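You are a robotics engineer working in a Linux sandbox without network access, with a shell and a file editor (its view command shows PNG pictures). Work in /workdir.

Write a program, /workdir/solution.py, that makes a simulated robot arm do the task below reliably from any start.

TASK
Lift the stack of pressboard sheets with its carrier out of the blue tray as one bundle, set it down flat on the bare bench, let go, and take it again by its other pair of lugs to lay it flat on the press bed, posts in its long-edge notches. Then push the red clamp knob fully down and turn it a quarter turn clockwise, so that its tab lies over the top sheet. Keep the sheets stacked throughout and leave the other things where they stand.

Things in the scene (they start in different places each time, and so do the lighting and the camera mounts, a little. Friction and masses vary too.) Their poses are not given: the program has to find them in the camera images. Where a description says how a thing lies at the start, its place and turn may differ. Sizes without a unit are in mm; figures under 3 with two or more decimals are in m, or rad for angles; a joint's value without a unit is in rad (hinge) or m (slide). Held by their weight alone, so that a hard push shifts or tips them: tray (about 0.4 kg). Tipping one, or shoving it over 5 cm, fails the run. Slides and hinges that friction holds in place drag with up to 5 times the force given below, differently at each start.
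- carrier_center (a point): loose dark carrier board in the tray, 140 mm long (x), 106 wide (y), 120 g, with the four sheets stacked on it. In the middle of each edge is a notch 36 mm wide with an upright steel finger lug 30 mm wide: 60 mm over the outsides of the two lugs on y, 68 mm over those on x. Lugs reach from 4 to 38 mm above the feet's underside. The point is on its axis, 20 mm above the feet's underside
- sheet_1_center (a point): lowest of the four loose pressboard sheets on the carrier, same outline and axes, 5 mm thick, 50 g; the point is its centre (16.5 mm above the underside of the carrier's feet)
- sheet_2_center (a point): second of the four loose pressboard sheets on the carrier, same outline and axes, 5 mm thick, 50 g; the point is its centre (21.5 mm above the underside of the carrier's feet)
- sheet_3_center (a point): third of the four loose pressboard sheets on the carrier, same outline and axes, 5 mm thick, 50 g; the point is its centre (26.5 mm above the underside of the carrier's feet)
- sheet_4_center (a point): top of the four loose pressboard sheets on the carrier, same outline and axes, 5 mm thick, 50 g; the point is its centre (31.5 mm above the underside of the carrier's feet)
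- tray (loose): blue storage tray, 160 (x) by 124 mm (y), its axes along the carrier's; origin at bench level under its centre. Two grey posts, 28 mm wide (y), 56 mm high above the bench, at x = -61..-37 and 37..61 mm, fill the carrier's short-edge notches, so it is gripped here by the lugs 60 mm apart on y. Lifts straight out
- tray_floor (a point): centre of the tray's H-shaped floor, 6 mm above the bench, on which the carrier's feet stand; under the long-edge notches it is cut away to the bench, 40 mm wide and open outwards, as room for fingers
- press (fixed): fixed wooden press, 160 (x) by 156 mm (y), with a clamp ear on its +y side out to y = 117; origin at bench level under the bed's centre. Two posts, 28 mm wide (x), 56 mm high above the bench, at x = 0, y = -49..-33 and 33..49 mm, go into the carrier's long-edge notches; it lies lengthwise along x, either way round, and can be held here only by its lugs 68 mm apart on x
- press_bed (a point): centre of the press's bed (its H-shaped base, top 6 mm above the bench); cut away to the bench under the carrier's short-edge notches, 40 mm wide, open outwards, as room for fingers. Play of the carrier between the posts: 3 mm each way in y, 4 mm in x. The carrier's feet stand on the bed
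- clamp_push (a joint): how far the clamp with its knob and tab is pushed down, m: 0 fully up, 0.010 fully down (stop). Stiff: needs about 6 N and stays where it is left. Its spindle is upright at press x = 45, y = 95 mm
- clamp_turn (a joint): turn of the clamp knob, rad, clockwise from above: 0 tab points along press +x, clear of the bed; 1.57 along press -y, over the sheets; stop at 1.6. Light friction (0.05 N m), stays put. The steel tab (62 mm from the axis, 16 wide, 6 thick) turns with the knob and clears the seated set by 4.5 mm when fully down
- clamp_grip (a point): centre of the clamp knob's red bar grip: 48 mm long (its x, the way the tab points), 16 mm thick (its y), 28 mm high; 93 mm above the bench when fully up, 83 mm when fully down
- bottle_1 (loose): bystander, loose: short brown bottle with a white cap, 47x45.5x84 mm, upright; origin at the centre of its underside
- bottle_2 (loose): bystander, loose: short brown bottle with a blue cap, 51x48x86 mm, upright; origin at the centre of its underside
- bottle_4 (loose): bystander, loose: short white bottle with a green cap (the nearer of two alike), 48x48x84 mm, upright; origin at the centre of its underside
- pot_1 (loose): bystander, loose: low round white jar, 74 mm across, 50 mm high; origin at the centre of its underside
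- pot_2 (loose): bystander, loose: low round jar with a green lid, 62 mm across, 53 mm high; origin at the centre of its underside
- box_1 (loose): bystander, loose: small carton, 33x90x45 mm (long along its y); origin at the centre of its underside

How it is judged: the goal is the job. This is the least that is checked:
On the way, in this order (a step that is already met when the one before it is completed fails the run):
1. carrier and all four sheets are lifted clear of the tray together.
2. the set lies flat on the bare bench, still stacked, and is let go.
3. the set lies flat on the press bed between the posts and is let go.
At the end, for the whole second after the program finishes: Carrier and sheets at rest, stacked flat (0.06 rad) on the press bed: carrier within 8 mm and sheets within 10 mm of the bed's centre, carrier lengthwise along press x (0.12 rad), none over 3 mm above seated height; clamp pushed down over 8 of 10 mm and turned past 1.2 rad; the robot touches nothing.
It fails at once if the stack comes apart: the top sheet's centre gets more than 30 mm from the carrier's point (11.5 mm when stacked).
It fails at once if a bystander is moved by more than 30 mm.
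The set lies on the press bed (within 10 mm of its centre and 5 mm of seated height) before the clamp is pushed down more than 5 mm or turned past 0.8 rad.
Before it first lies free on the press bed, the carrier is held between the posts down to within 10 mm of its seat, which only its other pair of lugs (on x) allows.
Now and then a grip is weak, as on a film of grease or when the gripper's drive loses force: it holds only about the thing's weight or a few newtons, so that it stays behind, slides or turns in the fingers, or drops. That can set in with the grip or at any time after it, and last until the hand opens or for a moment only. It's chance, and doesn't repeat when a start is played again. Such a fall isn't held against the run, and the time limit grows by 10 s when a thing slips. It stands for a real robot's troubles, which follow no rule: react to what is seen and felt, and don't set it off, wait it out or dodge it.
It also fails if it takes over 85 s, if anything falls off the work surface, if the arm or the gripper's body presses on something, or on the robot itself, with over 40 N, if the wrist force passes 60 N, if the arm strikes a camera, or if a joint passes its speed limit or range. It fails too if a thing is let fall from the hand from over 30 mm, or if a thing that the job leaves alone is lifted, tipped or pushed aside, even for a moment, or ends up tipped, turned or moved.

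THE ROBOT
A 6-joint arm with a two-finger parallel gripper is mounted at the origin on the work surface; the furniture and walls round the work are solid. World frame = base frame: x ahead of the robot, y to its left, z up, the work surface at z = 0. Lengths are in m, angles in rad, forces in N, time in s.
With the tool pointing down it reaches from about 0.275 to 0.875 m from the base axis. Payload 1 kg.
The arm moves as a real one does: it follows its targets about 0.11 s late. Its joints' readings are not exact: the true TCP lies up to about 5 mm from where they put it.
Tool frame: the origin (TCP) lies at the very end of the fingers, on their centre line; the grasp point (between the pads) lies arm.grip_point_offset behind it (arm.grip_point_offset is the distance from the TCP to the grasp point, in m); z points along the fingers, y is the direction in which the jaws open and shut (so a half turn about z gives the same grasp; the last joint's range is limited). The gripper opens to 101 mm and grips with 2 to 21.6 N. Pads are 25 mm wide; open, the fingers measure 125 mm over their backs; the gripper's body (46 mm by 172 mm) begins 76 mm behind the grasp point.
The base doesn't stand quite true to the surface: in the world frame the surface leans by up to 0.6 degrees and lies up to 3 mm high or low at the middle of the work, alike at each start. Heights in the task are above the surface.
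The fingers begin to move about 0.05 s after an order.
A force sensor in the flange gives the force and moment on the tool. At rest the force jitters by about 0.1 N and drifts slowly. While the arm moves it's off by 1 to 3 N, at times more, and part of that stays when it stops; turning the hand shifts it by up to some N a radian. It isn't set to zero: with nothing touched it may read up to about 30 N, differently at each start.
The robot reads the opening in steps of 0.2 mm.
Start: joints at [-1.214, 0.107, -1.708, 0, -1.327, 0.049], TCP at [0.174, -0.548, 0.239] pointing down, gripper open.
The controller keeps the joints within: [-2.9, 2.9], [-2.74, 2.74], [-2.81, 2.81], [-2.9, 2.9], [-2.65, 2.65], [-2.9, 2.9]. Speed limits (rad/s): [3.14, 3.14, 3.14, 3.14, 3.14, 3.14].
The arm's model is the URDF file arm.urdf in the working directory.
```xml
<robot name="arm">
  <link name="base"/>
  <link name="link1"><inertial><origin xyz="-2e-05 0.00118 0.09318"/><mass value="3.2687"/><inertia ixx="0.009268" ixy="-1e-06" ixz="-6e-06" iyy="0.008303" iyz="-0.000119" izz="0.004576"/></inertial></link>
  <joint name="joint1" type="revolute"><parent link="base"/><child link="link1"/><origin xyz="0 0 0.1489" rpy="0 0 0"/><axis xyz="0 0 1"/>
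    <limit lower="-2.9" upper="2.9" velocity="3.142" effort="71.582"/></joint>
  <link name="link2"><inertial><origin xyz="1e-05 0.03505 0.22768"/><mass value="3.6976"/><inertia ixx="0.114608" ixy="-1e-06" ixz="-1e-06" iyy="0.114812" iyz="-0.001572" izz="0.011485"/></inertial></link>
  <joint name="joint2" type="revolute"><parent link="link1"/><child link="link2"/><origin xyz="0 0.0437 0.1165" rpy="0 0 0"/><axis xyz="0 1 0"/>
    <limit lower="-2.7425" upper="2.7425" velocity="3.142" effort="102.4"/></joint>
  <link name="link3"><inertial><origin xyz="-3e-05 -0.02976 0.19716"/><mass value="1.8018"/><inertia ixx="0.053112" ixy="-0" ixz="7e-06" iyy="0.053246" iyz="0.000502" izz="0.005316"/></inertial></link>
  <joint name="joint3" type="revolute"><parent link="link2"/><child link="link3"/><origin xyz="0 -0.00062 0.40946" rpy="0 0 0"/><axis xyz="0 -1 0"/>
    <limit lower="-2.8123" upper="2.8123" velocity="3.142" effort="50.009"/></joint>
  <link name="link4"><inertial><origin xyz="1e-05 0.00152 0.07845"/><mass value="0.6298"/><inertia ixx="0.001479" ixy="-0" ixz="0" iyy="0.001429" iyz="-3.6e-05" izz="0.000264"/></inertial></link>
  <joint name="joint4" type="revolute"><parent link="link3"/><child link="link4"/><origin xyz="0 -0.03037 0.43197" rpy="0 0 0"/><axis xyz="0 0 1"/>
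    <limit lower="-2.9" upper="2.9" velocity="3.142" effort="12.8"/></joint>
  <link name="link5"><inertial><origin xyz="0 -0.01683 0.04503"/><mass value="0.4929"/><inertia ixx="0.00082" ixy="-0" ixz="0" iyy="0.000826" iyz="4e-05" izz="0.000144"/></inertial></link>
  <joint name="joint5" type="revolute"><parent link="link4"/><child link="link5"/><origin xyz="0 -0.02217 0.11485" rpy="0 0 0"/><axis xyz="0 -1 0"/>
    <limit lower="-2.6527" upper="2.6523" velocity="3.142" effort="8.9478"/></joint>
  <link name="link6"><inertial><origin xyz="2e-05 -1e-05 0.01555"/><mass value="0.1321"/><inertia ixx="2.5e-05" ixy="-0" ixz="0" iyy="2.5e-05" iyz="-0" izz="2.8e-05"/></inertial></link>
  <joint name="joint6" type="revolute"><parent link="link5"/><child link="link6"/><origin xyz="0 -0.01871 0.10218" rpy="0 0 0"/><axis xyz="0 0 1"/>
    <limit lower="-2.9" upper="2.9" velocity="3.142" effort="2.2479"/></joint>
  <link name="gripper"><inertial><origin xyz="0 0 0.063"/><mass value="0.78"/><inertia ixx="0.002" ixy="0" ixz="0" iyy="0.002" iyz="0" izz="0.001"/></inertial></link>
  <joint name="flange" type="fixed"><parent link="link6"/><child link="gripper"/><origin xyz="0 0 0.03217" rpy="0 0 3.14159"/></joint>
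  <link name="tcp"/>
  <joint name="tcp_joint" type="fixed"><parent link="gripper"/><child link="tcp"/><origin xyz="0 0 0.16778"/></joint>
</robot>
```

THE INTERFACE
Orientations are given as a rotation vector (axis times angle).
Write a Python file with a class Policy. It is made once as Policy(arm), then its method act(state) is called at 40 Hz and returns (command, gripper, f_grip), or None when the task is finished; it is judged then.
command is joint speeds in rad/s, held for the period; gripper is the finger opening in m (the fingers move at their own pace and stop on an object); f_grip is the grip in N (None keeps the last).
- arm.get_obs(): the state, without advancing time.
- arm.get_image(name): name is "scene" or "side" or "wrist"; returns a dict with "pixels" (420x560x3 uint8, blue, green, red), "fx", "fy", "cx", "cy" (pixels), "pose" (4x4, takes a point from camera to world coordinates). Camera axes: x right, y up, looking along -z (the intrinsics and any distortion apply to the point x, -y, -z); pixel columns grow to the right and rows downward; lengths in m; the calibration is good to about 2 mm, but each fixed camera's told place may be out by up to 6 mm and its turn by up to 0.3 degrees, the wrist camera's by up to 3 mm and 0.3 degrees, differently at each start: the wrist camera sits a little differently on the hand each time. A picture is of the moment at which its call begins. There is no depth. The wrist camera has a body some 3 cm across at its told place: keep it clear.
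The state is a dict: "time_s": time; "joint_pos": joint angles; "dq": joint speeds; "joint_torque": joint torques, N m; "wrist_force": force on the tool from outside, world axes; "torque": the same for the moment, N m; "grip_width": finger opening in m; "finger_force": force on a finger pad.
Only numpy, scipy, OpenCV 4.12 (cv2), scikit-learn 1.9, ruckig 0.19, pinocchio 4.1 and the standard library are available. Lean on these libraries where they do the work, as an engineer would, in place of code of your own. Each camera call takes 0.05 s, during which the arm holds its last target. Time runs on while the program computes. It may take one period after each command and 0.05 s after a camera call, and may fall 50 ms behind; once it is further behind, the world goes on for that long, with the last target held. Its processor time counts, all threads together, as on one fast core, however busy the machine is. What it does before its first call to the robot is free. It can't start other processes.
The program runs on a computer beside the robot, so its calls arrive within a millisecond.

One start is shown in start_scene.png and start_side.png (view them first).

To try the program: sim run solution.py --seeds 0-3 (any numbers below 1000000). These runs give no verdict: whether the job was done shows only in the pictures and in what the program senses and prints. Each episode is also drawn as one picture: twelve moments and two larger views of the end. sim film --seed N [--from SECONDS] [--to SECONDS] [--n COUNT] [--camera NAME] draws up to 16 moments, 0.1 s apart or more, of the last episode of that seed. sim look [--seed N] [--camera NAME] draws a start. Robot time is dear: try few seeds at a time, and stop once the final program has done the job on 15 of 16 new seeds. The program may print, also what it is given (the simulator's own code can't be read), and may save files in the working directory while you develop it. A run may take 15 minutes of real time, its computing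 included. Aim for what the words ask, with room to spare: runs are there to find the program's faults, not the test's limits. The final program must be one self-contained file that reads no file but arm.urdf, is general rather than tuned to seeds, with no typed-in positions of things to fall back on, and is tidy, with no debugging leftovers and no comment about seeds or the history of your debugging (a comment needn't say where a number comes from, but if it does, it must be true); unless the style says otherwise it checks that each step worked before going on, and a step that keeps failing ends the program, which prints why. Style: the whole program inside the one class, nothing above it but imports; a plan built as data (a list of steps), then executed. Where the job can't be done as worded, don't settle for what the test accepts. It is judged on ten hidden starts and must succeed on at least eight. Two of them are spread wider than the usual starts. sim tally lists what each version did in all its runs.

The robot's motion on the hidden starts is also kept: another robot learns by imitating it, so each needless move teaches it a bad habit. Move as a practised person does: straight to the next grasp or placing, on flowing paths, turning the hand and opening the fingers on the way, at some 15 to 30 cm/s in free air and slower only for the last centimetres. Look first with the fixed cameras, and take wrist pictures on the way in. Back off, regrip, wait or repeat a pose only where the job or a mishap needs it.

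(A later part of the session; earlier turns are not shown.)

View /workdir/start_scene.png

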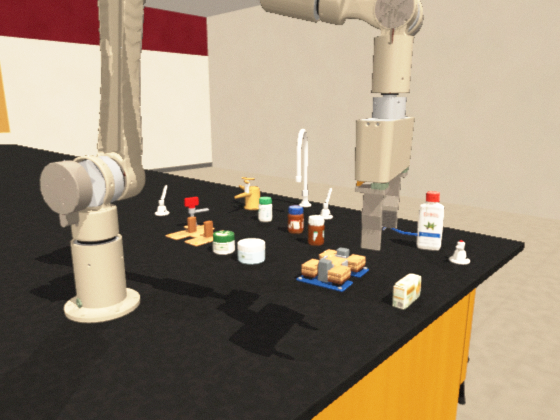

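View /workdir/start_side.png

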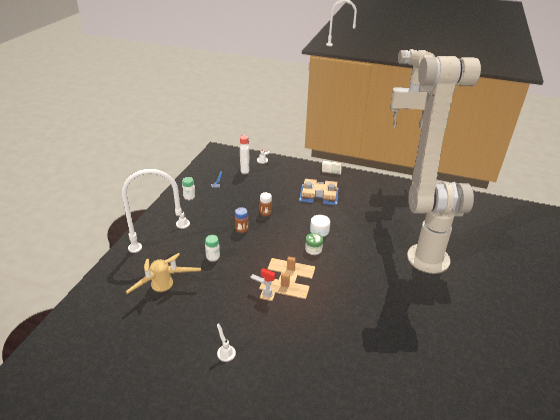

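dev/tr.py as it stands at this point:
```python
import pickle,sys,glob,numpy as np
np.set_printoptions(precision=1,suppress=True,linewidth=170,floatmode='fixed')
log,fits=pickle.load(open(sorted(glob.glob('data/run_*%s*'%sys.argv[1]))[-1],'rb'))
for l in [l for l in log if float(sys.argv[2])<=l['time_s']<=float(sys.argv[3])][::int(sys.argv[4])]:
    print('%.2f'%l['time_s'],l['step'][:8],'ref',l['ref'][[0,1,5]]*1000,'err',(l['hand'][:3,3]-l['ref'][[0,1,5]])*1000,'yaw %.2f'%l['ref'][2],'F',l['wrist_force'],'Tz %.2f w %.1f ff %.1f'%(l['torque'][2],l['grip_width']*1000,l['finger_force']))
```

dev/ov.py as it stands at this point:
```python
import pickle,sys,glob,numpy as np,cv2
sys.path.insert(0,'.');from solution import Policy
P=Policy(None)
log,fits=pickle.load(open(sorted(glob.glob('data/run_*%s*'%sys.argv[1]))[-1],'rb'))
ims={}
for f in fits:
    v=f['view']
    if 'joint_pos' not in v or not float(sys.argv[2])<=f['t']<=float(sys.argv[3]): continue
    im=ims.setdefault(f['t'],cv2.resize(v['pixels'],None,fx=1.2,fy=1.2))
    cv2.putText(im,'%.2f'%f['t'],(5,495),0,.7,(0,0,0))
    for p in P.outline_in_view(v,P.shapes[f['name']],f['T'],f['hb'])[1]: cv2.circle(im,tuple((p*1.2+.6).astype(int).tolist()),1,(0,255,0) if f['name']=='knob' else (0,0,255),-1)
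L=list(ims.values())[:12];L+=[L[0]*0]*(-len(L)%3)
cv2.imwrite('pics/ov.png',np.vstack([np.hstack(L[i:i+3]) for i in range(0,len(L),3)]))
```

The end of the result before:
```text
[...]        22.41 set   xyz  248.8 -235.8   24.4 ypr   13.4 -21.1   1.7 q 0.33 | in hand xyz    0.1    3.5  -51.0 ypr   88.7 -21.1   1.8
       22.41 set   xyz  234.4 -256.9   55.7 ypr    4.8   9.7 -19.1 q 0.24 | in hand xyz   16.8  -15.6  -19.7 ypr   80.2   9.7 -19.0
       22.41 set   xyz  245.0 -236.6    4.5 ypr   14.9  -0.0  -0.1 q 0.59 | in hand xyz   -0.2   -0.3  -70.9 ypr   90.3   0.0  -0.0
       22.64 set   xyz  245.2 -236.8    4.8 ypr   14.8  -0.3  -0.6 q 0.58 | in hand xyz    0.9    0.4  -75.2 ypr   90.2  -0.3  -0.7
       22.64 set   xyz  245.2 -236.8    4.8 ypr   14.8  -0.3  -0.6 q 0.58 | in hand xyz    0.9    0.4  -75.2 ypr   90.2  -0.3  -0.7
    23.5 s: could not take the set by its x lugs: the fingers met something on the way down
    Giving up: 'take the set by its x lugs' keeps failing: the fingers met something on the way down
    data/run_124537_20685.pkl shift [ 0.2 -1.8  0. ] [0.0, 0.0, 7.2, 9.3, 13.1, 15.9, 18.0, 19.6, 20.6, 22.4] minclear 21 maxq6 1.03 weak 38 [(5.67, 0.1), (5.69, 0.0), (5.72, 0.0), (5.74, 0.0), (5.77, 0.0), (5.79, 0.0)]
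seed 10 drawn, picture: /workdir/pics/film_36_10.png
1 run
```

```bash
cd /workdir; python dev/tr.py 20691 13.1 16 3; python dev/tr.py 20691 18.3 23.9 4; python dev/ov.py 20685 17 19.3; cp pics/ov.png pics/ov1.png; python dev/ov.py 20691 13 30
```

View /workdir/pics/ov1.png

View /workdir/pics/film_37_5.png

```text
13.11 lay it i ref [540.3 216.7  35.7] err [-0.1  0.1  6.2] yaw -1.91 F [ 3.8 -7.7 -5.9] Tz -0.36 w 67.9 ff 21.6
13.18 lay it i ref [540.3 216.7  31.5] err [-0.2  0.1  6.1] yaw -1.91 F [ 4.4 -7.8 -5.6] Tz -0.35 w 67.9 ff 21.6
13.26 lay it i ref [540.3 216.7  27.4] err [1.0 0.5 7.8] yaw -1.91 F [ 5.8 -6.5 -2.2] Tz -0.34 w 70.2 ff 2.8
13.33 lay it i ref [540.3 216.7  23.3] err [1.8 1.4 9.3] yaw -1.91 F [ 3.4 -6.7 -0.3] Tz -0.32 w 70.8 ff 0.5
13.41 lay it i ref [540.3 216.7  20.0] err [1.4 1.5 7.8] yaw -1.91 F [ 2.5 -6.6  0.2] Tz -0.34 w 69.9 ff 0.8
13.48 lay it i ref [540.3 216.7  26.5] err [ 1.0  1.6 -0.1] yaw -1.91 F [ 0.6 -7.0  7.3] Tz -0.29 w 67.9 ff 21.5
13.56 lay it i ref [540.3 216.7  28.0] err [ 1.0  1.6 -1.6] yaw -1.91 F [ 3.5 -6.9  1.0] Tz -0.29 w 67.9 ff 21.5
13.63 lay it i ref [540.3 216.7  31.9] err [ 1.0  1.6 -5.4] yaw -1.91 F [ 4.3 -6.9 -2.2] Tz -0.32 w 67.9 ff 21.5
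13.71 lay it i ref [540.3 216.7  38.2] err [ -0.3   0.1 -11.6] yaw -1.91 F [ 5.0 -6.8 -5.9] Tz -0.32 w 67.9 ff 21.5
13.78 lay it i ref [540.3 216.7  45.5] err [ -2.4   0.5 -16.6] yaw -1.91 F [ 5.5 -5.4 -6.2] Tz -0.36 w 67.9 ff 21.5
13.86 lay it i ref [540.3 216.7  53.0] err [ -2.7   0.5 -16.9] yaw -1.91 F [ 4.6 -5.4 -6.0] Tz -0.40 w 67.9 ff 21.5
13.93 lay it i ref [540.3 216.7  60.5] err [ -1.7   0.1 -15.4] yaw -1.91 F [ 6.1 -6.1 -4.8] Tz -0.39 w 67.9 ff 21.5
14.01 lay it i ref [540.3 216.7  67.4] err [ -1.4   0.0 -13.9] yaw -1.91 F [ 5.0 -5.8 -5.1] Tz -0.36 w 67.9 ff 21.5
14.08 lay it i ref [540.3 216.7  72.5] err [ -1.2  -0.1 -11.4] yaw -1.91 F [ 4.3 -6.5 -6.2] Tz -0.37 w 67.9 ff 21.5
14.21 lay it i ref [540.3 216.7  75.6] err [-0.4 -0.4 -3.8] yaw -1.91 F [ 4.9 -6.7 -4.1] Tz -0.38 w 67.9 ff 21.5
14.28 lay it i ref [540.5 217.0  75.7] err [-0.1 -0.9 -1.1] yaw -1.91 F [ 5.0 -7.6 -5.7] Tz -0.36 w 67.9 ff 21.5
14.36 lay it i ref [541.3 217.6  75.5] err [-1.6 -1.8 -1.0] yaw -1.91 F [ 4.2 -7.6 -5.2] Tz -0.35 w 67.9 ff 21.5
14.43 lay it i ref [541.6 217.9  74.0] err [-2.3 -2.1 -0.1] yaw -1.92 F [ 3.7 -7.9 -5.7] Tz -0.35 w 67.9 ff 21.5
14.51 lay it i ref [541.6 217.9  70.7] err [-0.6 -1.4  3.2] yaw -1.92 F [ 4.5 -7.5 -5.0] Tz -0.34 w 67.9 ff 21.5
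14.58 lay it i ref [541.6 217.9  66.6] err [ 0.7 -0.6  6.2] yaw -1.92 F [ 4.5 -7.5 -4.3] Tz -0.32 w 67.9 ff 21.5
14.66 lay it i ref [541.6 217.9  62.5] err [ 0.8 -0.2  6.9] yaw -1.92 F [ 4.1 -7.4 -4.1] Tz -0.34 w 67.9 ff 21.5
14.73 lay it i ref [541.6 217.9  58.4] err [ 0.7 -0.1  6.6] yaw -1.92 F [ 4.7 -6.9 -4.1] Tz -0.36 w 67.9 ff 21.5
14.81 lay it i ref [541.6 217.9  54.2] err [ 0.3 -0.1  6.3] yaw -1.92 F [ 3.5 -8.3 -4.5] Tz -0.35 w 67.9 ff 21.5
14.88 lay it i ref [541.6 217.9  50.1] err [0.2 0.0 6.1] yaw -1.92 F [ 4.4 -7.5 -4.5] Tz -0.33 w 67.9 ff 21.5
14.96 lay it i ref [541.6 217.9  46.0] err [0.0 0.0 6.0] yaw -1.92 F [ 4.3 -7.0 -4.1] Tz -0.33 w 67.9 ff 21.5
15.03 lay it i ref [541.6 217.9  41.9] err [0.0 0.1 6.0] yaw -1.92 F [ 4.2 -6.3 -4.4] Tz -0.35 w 67.9 ff 21.5
15.11 lay it i ref [541.6 217.9  37.7] err [-0.1  0.1  6.0] yaw -1.92 F [ 3.5 -7.5 -5.3] Tz -0.34 w 67.9 ff 21.5
15.18 lay it i ref [541.6 217.9  33.7] err [-0.1  0.1  5.9] yaw -1.92 F [ 3.3 -6.9 -4.2] Tz -0.34 w 67.9 ff 21.5
15.26 lay it i ref [541.6 217.9  30.7] err [-0.1  0.1  4.8] yaw -1.92 F [ 3.7 -7.0 -5.0] Tz -0.33 w 67.9 ff 21.5
15.33 lay it i ref [541.6 217.9  28.7] err [-0.3  0.0  2.9] yaw -1.92 F [ 4.8 -7.5 -6.1] Tz -0.38 w 67.9 ff 21.5
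15.41 lay it i ref [541.6 217.9  26.5] err [-0.7 -0.2  2.2] yaw -1.92 F [ 4.1 -7.8 -5.3] Tz -0.34 w 67.9 ff 21.5
15.48 lay it i ref [541.6 217.9  23.9] err [-0.4 -0.0  3.0] yaw -1.92 F [ 3.9 -7.2 -4.8] Tz -0.36 w 67.9 ff 21.5
15.56 lay it i ref [541.6 217.9  21.3] err [0.2 0.2 5.1] yaw -1.92 F [ 3.1 -8.1 -0.9] Tz -0.33 w 67.9 ff 21.5
15.63 lay it i ref [541.6 217.9  26.4] err [ 0.2  0.2 -0.0] yaw -1.92 F [ 0.4 -8.8  4.7] Tz -0.32 w 67.9 ff 21.5
15.71 lay it i ref [541.6 217.9  26.4] err [ 1.9  1.1 -1.5] yaw -1.92 F [ 4.6 -7.4 -3.2] Tz -0.33 w 73.9 ff 0.0
15.78 lay it i ref [541.6 217.9  26.9] err [ 0.9  0.4 -1.0] yaw -1.92 F [ 3.8 -7.8 -1.6] Tz -0.33 w 82.6 ff 0.0
15.86 lay it i ref [541.6 217.9  29.0] err [ 1.9  1.1 -2.4] yaw -1.92 F [ 4.9 -6.9 -1.6] Tz -0.33 w 85.2 ff 0.0
15.93 lay it i ref [541.6 217.9  34.2] err [-0.2 -0.1 -7.6] yaw -1.92 F [ 3.3 -7.9 -2.0] Tz -0.34 w 85.7 ff 0.0
18.31 grip the ref [615.9 294.8  89.3] err [-0.5 -0.0 -1.0] yaw -0.50 F [-1.2 -8.9 -1.3] Tz 0.10 w 18.9 ff 0.0
18.41 push the ref [615.9 294.8  89.2] err [-0.2  0.6 -1.0] yaw -0.50 F [-0.1 -9.2 -1.8] Tz 0.09 w 16.0 ff 21.6
18.51 push the ref [615.9 294.8  87.7] err [-0.4  0.0  0.8] yaw -0.50 F [ -1.1 -10.3  -1.8] Tz 0.09 w 18.2 ff 0.0
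18.61 push the ref [615.9 294.8  84.8] err [0.3 0.5 3.7] yaw -0.50 F [-0.9 -9.4 -1.0] Tz 0.08 w 18.9 ff 0.0
18.71 push the ref [615.9 294.8  81.8] err [0.2 0.3 3.8] yaw -0.50 F [ 0.2 -8.9 -1.5] Tz 0.09 w 18.9 ff 0.0
18.81 push the ref [615.9 294.8  78.8] err [-0.7 -0.0  2.7] yaw -0.50 F [-0.5 -9.6 -1.4] Tz 0.09 w 19.1 ff 0.0
18.91 push the ref [615.9 294.8  75.8] err [0.2 0.4 4.4] yaw -0.50 F [-1.4 -9.0  0.0] Tz 0.05 w 19.1 ff 0.0
19.01 push the ref [615.9 294.8  72.8] err [0.9 0.6 6.9] yaw -0.50 F [ -2.7 -10.0   3.6] Tz 0.09 w 19.1 ff 2.3
19.11 push the ref [615.9 294.8  69.8] err [1.1 0.7 9.5] yaw -0.50 F [ -3.6 -10.7   8.9] Tz 0.08 w 19.1 ff 5.8
19.21 push the ref [615.9 294.8  66.8] err [ 1.2  0.7 11.5] yaw -0.50 F [ -5.0 -10.6  10.1] Tz 0.07 w 19.1 ff 6.0
19.31 push the ref [615.9 294.8  63.8] err [ 1.2  0.7 11.0] yaw -0.50 F [ -3.7 -11.3   9.8] Tz 0.04 w 19.1 ff 5.9
19.41 push the ref [616.0 294.9  72.6] err [ 1.2  0.7 -0.7] yaw -0.50 F [ -4.2 -11.2  10.5] Tz 0.04 w 19.1 ff 5.9
19.51 push the ref [616.9 295.4  72.6] err [ 1.0  1.7 -1.2] yaw -0.50 F [ 0.1 -8.3 -1.5] Tz 0.06 w 24.9 ff 0.0
19.61 push the ref [617.1 295.6  73.6] err [-2.4 -1.3 -4.5] yaw -0.50 F [-0.7 -9.4 -2.1] Tz 0.06 w 38.0 ff 0.0
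19.71 push the ref [617.1 295.6  78.3] err [-3.0 -1.0 -9.4] yaw -0.50 F [-0.2 -8.9 -2.1] Tz 0.04 w 49.5 ff 0.0
19.81 push the ref [617.1 295.6  88.0] err [ -1.7  -0.9 -14.6] yaw -0.50 F [-0.1 -9.4 -2.8] Tz 0.08 w 51.7 ff 0.0
19.91 push the ref [617.1 295.6 100.2] err [ -1.6  -0.5 -17.7] yaw -0.50 F [ 0.7 -9.5 -3.0] Tz 0.06 w 51.9 ff 0.0
20.01 push the ref [617.1 295.6 112.0] err [ -0.1  -0.1 -15.5] yaw -0.50 F [ -0.6 -10.8  -2.0] Tz 0.05 w 51.9 ff 0.0
20.11 push the ref [617.1 295.6 120.3] err [  0.7   0.5 -10.1] yaw -0.50 F [ -1.2 -10.1  -0.5] Tz 0.05 w 51.9 ff 0.0
20.21 push the ref [617.1 295.6 123.7] err [ 1.0  0.5 -3.8] yaw -0.50 F [-0.8 -9.9 -1.8] Tz 0.09 w 51.9 ff 0.0
20.41 grip the ref [616.3 295.1 123.9] err [ 0.6  0.5 -0.1] yaw -0.50 F [-0.7 -9.6 -2.4] Tz 0.07 w 51.9 ff 0.0
20.51 grip the ref [615.6 295.0 123.4] err [1.1 0.4 0.1] yaw -0.50 F [ 0.1 -9.4 -2.3] Tz 0.04 w 51.9 ff 0.0
20.61 grip the ref [615.4 295.1 119.9] err [0.8 0.0 4.1] yaw -0.50 F [ 0.1 -9.2 -1.5] Tz 0.04 w 51.9 ff 0.0
20.71 grip the ref [615.4 295.1 112.9] err [ 0.8 -0.0  9.3] yaw -0.50 F [ -1.2 -11.0  -1.7] Tz 0.07 w 51.9 ff 0.0
20.81 grip the ref [615.4 295.1 105.0] err [ 1.0  0.1 11.5] yaw -0.50 F [-1.8 -9.5 -1.9] Tz 0.10 w 51.9 ff 0.0
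20.91 grip the ref [615.4 295.1  97.1] err [-0.1 -0.5  9.8] yaw -0.50 F [ -0.5 -10.5  -0.6] Tz 0.07 w 51.9 ff 0.0
21.01 grip the ref [615.4 295.1  91.4] err [-0.6 -0.6  6.7] yaw -0.50 F [ -0.0 -10.1  -1.3] Tz 0.06 w 51.9 ff 0.0
21.11 grip the ref [615.4 295.1  89.6] err [-0.6 -0.6  2.1] yaw -0.50 F [-0.4 -9.2 -0.8] Tz 0.07 w 51.9 ff 0.0
21.21 grip the ref [615.4 295.1  89.5] err [-0.8 -0.5 -0.9] yaw -0.50 F [ -0.5 -10.2  -1.5] Tz 0.08 w 51.1 ff 0.0
21.31 grip the ref [615.4 295.1  89.5] err [-0.1 -0.1 -0.3] yaw -0.50 F [-0.2 -9.3 -1.3] Tz 0.06 w 40.0 ff 0.0
21.41 grip the ref [615.4 295.1  89.5] err [-0.1  0.0 -0.4] yaw -0.50 F [-0.3 -9.0 -0.8] Tz 0.08 w 26.0 ff 0.0
21.51 grip the ref [615.4 295.1  89.5] err [-0.2  0.5 -0.9] yaw -0.50 F [-1.2 -9.7  0.1] Tz 0.02 w 16.0 ff 21.6
21.61 push the ref [615.4 295.1  89.0] err [-0.1  0.5 -0.4] yaw -0.50 F [-0.4 -9.1 -2.6] Tz 0.05 w 16.0 ff 21.6
21.71 push the ref [615.4 295.1  86.5] err [-0.1  0.5  2.1] yaw -0.50 F [-0.4 -9.0 -2.7] Tz 0.05 w 16.0 ff 21.6
21.81 push the ref [615.4 295.1  83.5] err [-0.1  0.6  5.1] yaw -0.50 F [-1.4 -9.4  0.5] Tz 0.03 w 16.0 ff 21.6
21.91 push the ref [615.4 295.1  80.5] err [0.1 0.7 8.1] yaw -0.50 F [ -3.5 -10.1   5.3] Tz 0.03 w 16.0 ff 21.6
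22.01 push the ref [615.4 295.1  77.5] err [ 0.3  0.7 11.0] yaw -0.50 F [ -5.0 -10.9   9.5] Tz 0.01 w 16.0 ff 21.6
22.11 push the ref [615.4 295.1  74.5] err [ 0.4  0.8 14.0] yaw -0.50 F [ -6.7 -11.2  13.2] Tz 0.03 w 16.0 ff 21.6
22.21 push the ref [615.4 295.1  71.5] err [ 0.5  0.8 16.9] yaw -0.50 F [ -8.1 -11.9  16.8] Tz 0.02 w 16.0 ff 21.6
22.31 push the ref [615.4 295.1  68.5] err [ 0.7  0.9 19.9] yaw -0.50 F [ -9.6 -12.3  20.6] Tz 0.03 w 16.0 ff 21.7
22.41 push the ref [615.4 295.1  65.5] err [ 0.9  1.0 22.8] yaw -0.50 F [-11.3 -13.0  25.1] Tz 0.01 w 16.0 ff 21.7
22.51 push the ref [615.4 295.1  62.5] err [ 1.1  1.0 25.7] yaw -0.50 F [-13.7 -14.3  28.2] Tz 0.05 w 16.0 ff 21.7
22.61 push the ref [615.4 295.1  59.5] err [ 1.4  1.1 28.7] yaw -0.50 F [-15.5 -14.4  31.9] Tz 0.07 w 16.0 ff 21.7
22.71 turn the ref [615.4 295.1  58.4] err [ 1.6  1.2 29.7] yaw -0.50 F [-17.0 -15.0  35.2] Tz 0.05 w 16.0 ff 21.7
22.81 turn the ref [615.4 295.1  64.0] err [ 1.7  1.2 24.0] yaw -0.52 F [-17.3 -15.2  37.0] Tz 0.05 w 16.0 ff 21.7
22.91 turn the ref [615.4 295.1  72.0] err [ 1.4  1.1 16.1] yaw -0.61 F [-15.8 -15.1  31.4] Tz 0.19 w 16.0 ff 21.7
23.01 turn the ref [615.4 295.1  80.0] err [1.0 0.8 8.2] yaw -0.77 F [-10.1 -12.3  20.0] Tz 0.15 w 16.0 ff 21.7
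23.11 turn the ref [615.4 295.1  86.3] err [0.5 0.5 2.0] yaw -0.95 F [ -5.6 -11.4  10.1] Tz 0.09 w 16.0 ff 21.6
23.21 turn the ref [615.4 295.1  87.1] err [0.0 0.2 1.3] yaw -1.13 F [-3.5 -8.7  4.0] Tz -0.00 w 16.0 ff 21.6
23.31 turn the ref [615.4 295.1  87.1] err [-0.2  0.0  1.3] yaw -1.31 F [-3.4 -7.9  1.4] Tz -0.07 w 16.0 ff 21.6
23.41 turn the ref [615.4 295.1  87.1] err [-0.5 -0.1  1.3] yaw -1.49 F [ 0.2 -8.7  2.4] Tz -0.16 w 16.0 ff 21.6
23.51 turn the ref [615.4 295.1  87.1] err [-0.7 -0.2  1.3] yaw -1.67 F [-0.7 -7.0  2.4] Tz -0.20 w 16.0 ff 21.6
23.61 turn the ref [615.4 295.1  87.1] err [-1.0 -0.2  1.3] yaw -1.81 F [-1.7 -9.0  1.3] Tz -0.23 w 16.0 ff 21.6
23.71 turn the ref [615.4 295.1  87.1] err [-1.2 -0.2  1.3] yaw -1.88 F [-1.0 -7.9  1.7] Tz -0.27 w 16.0 ff 21.6
23.81 turn the ref [615.4 295.1  87.1] err [-1.3 -0.2  1.3] yaw -1.90 F [ 0.6 -9.2  1.8] Tz -0.30 w 16.0 ff 21.6
```

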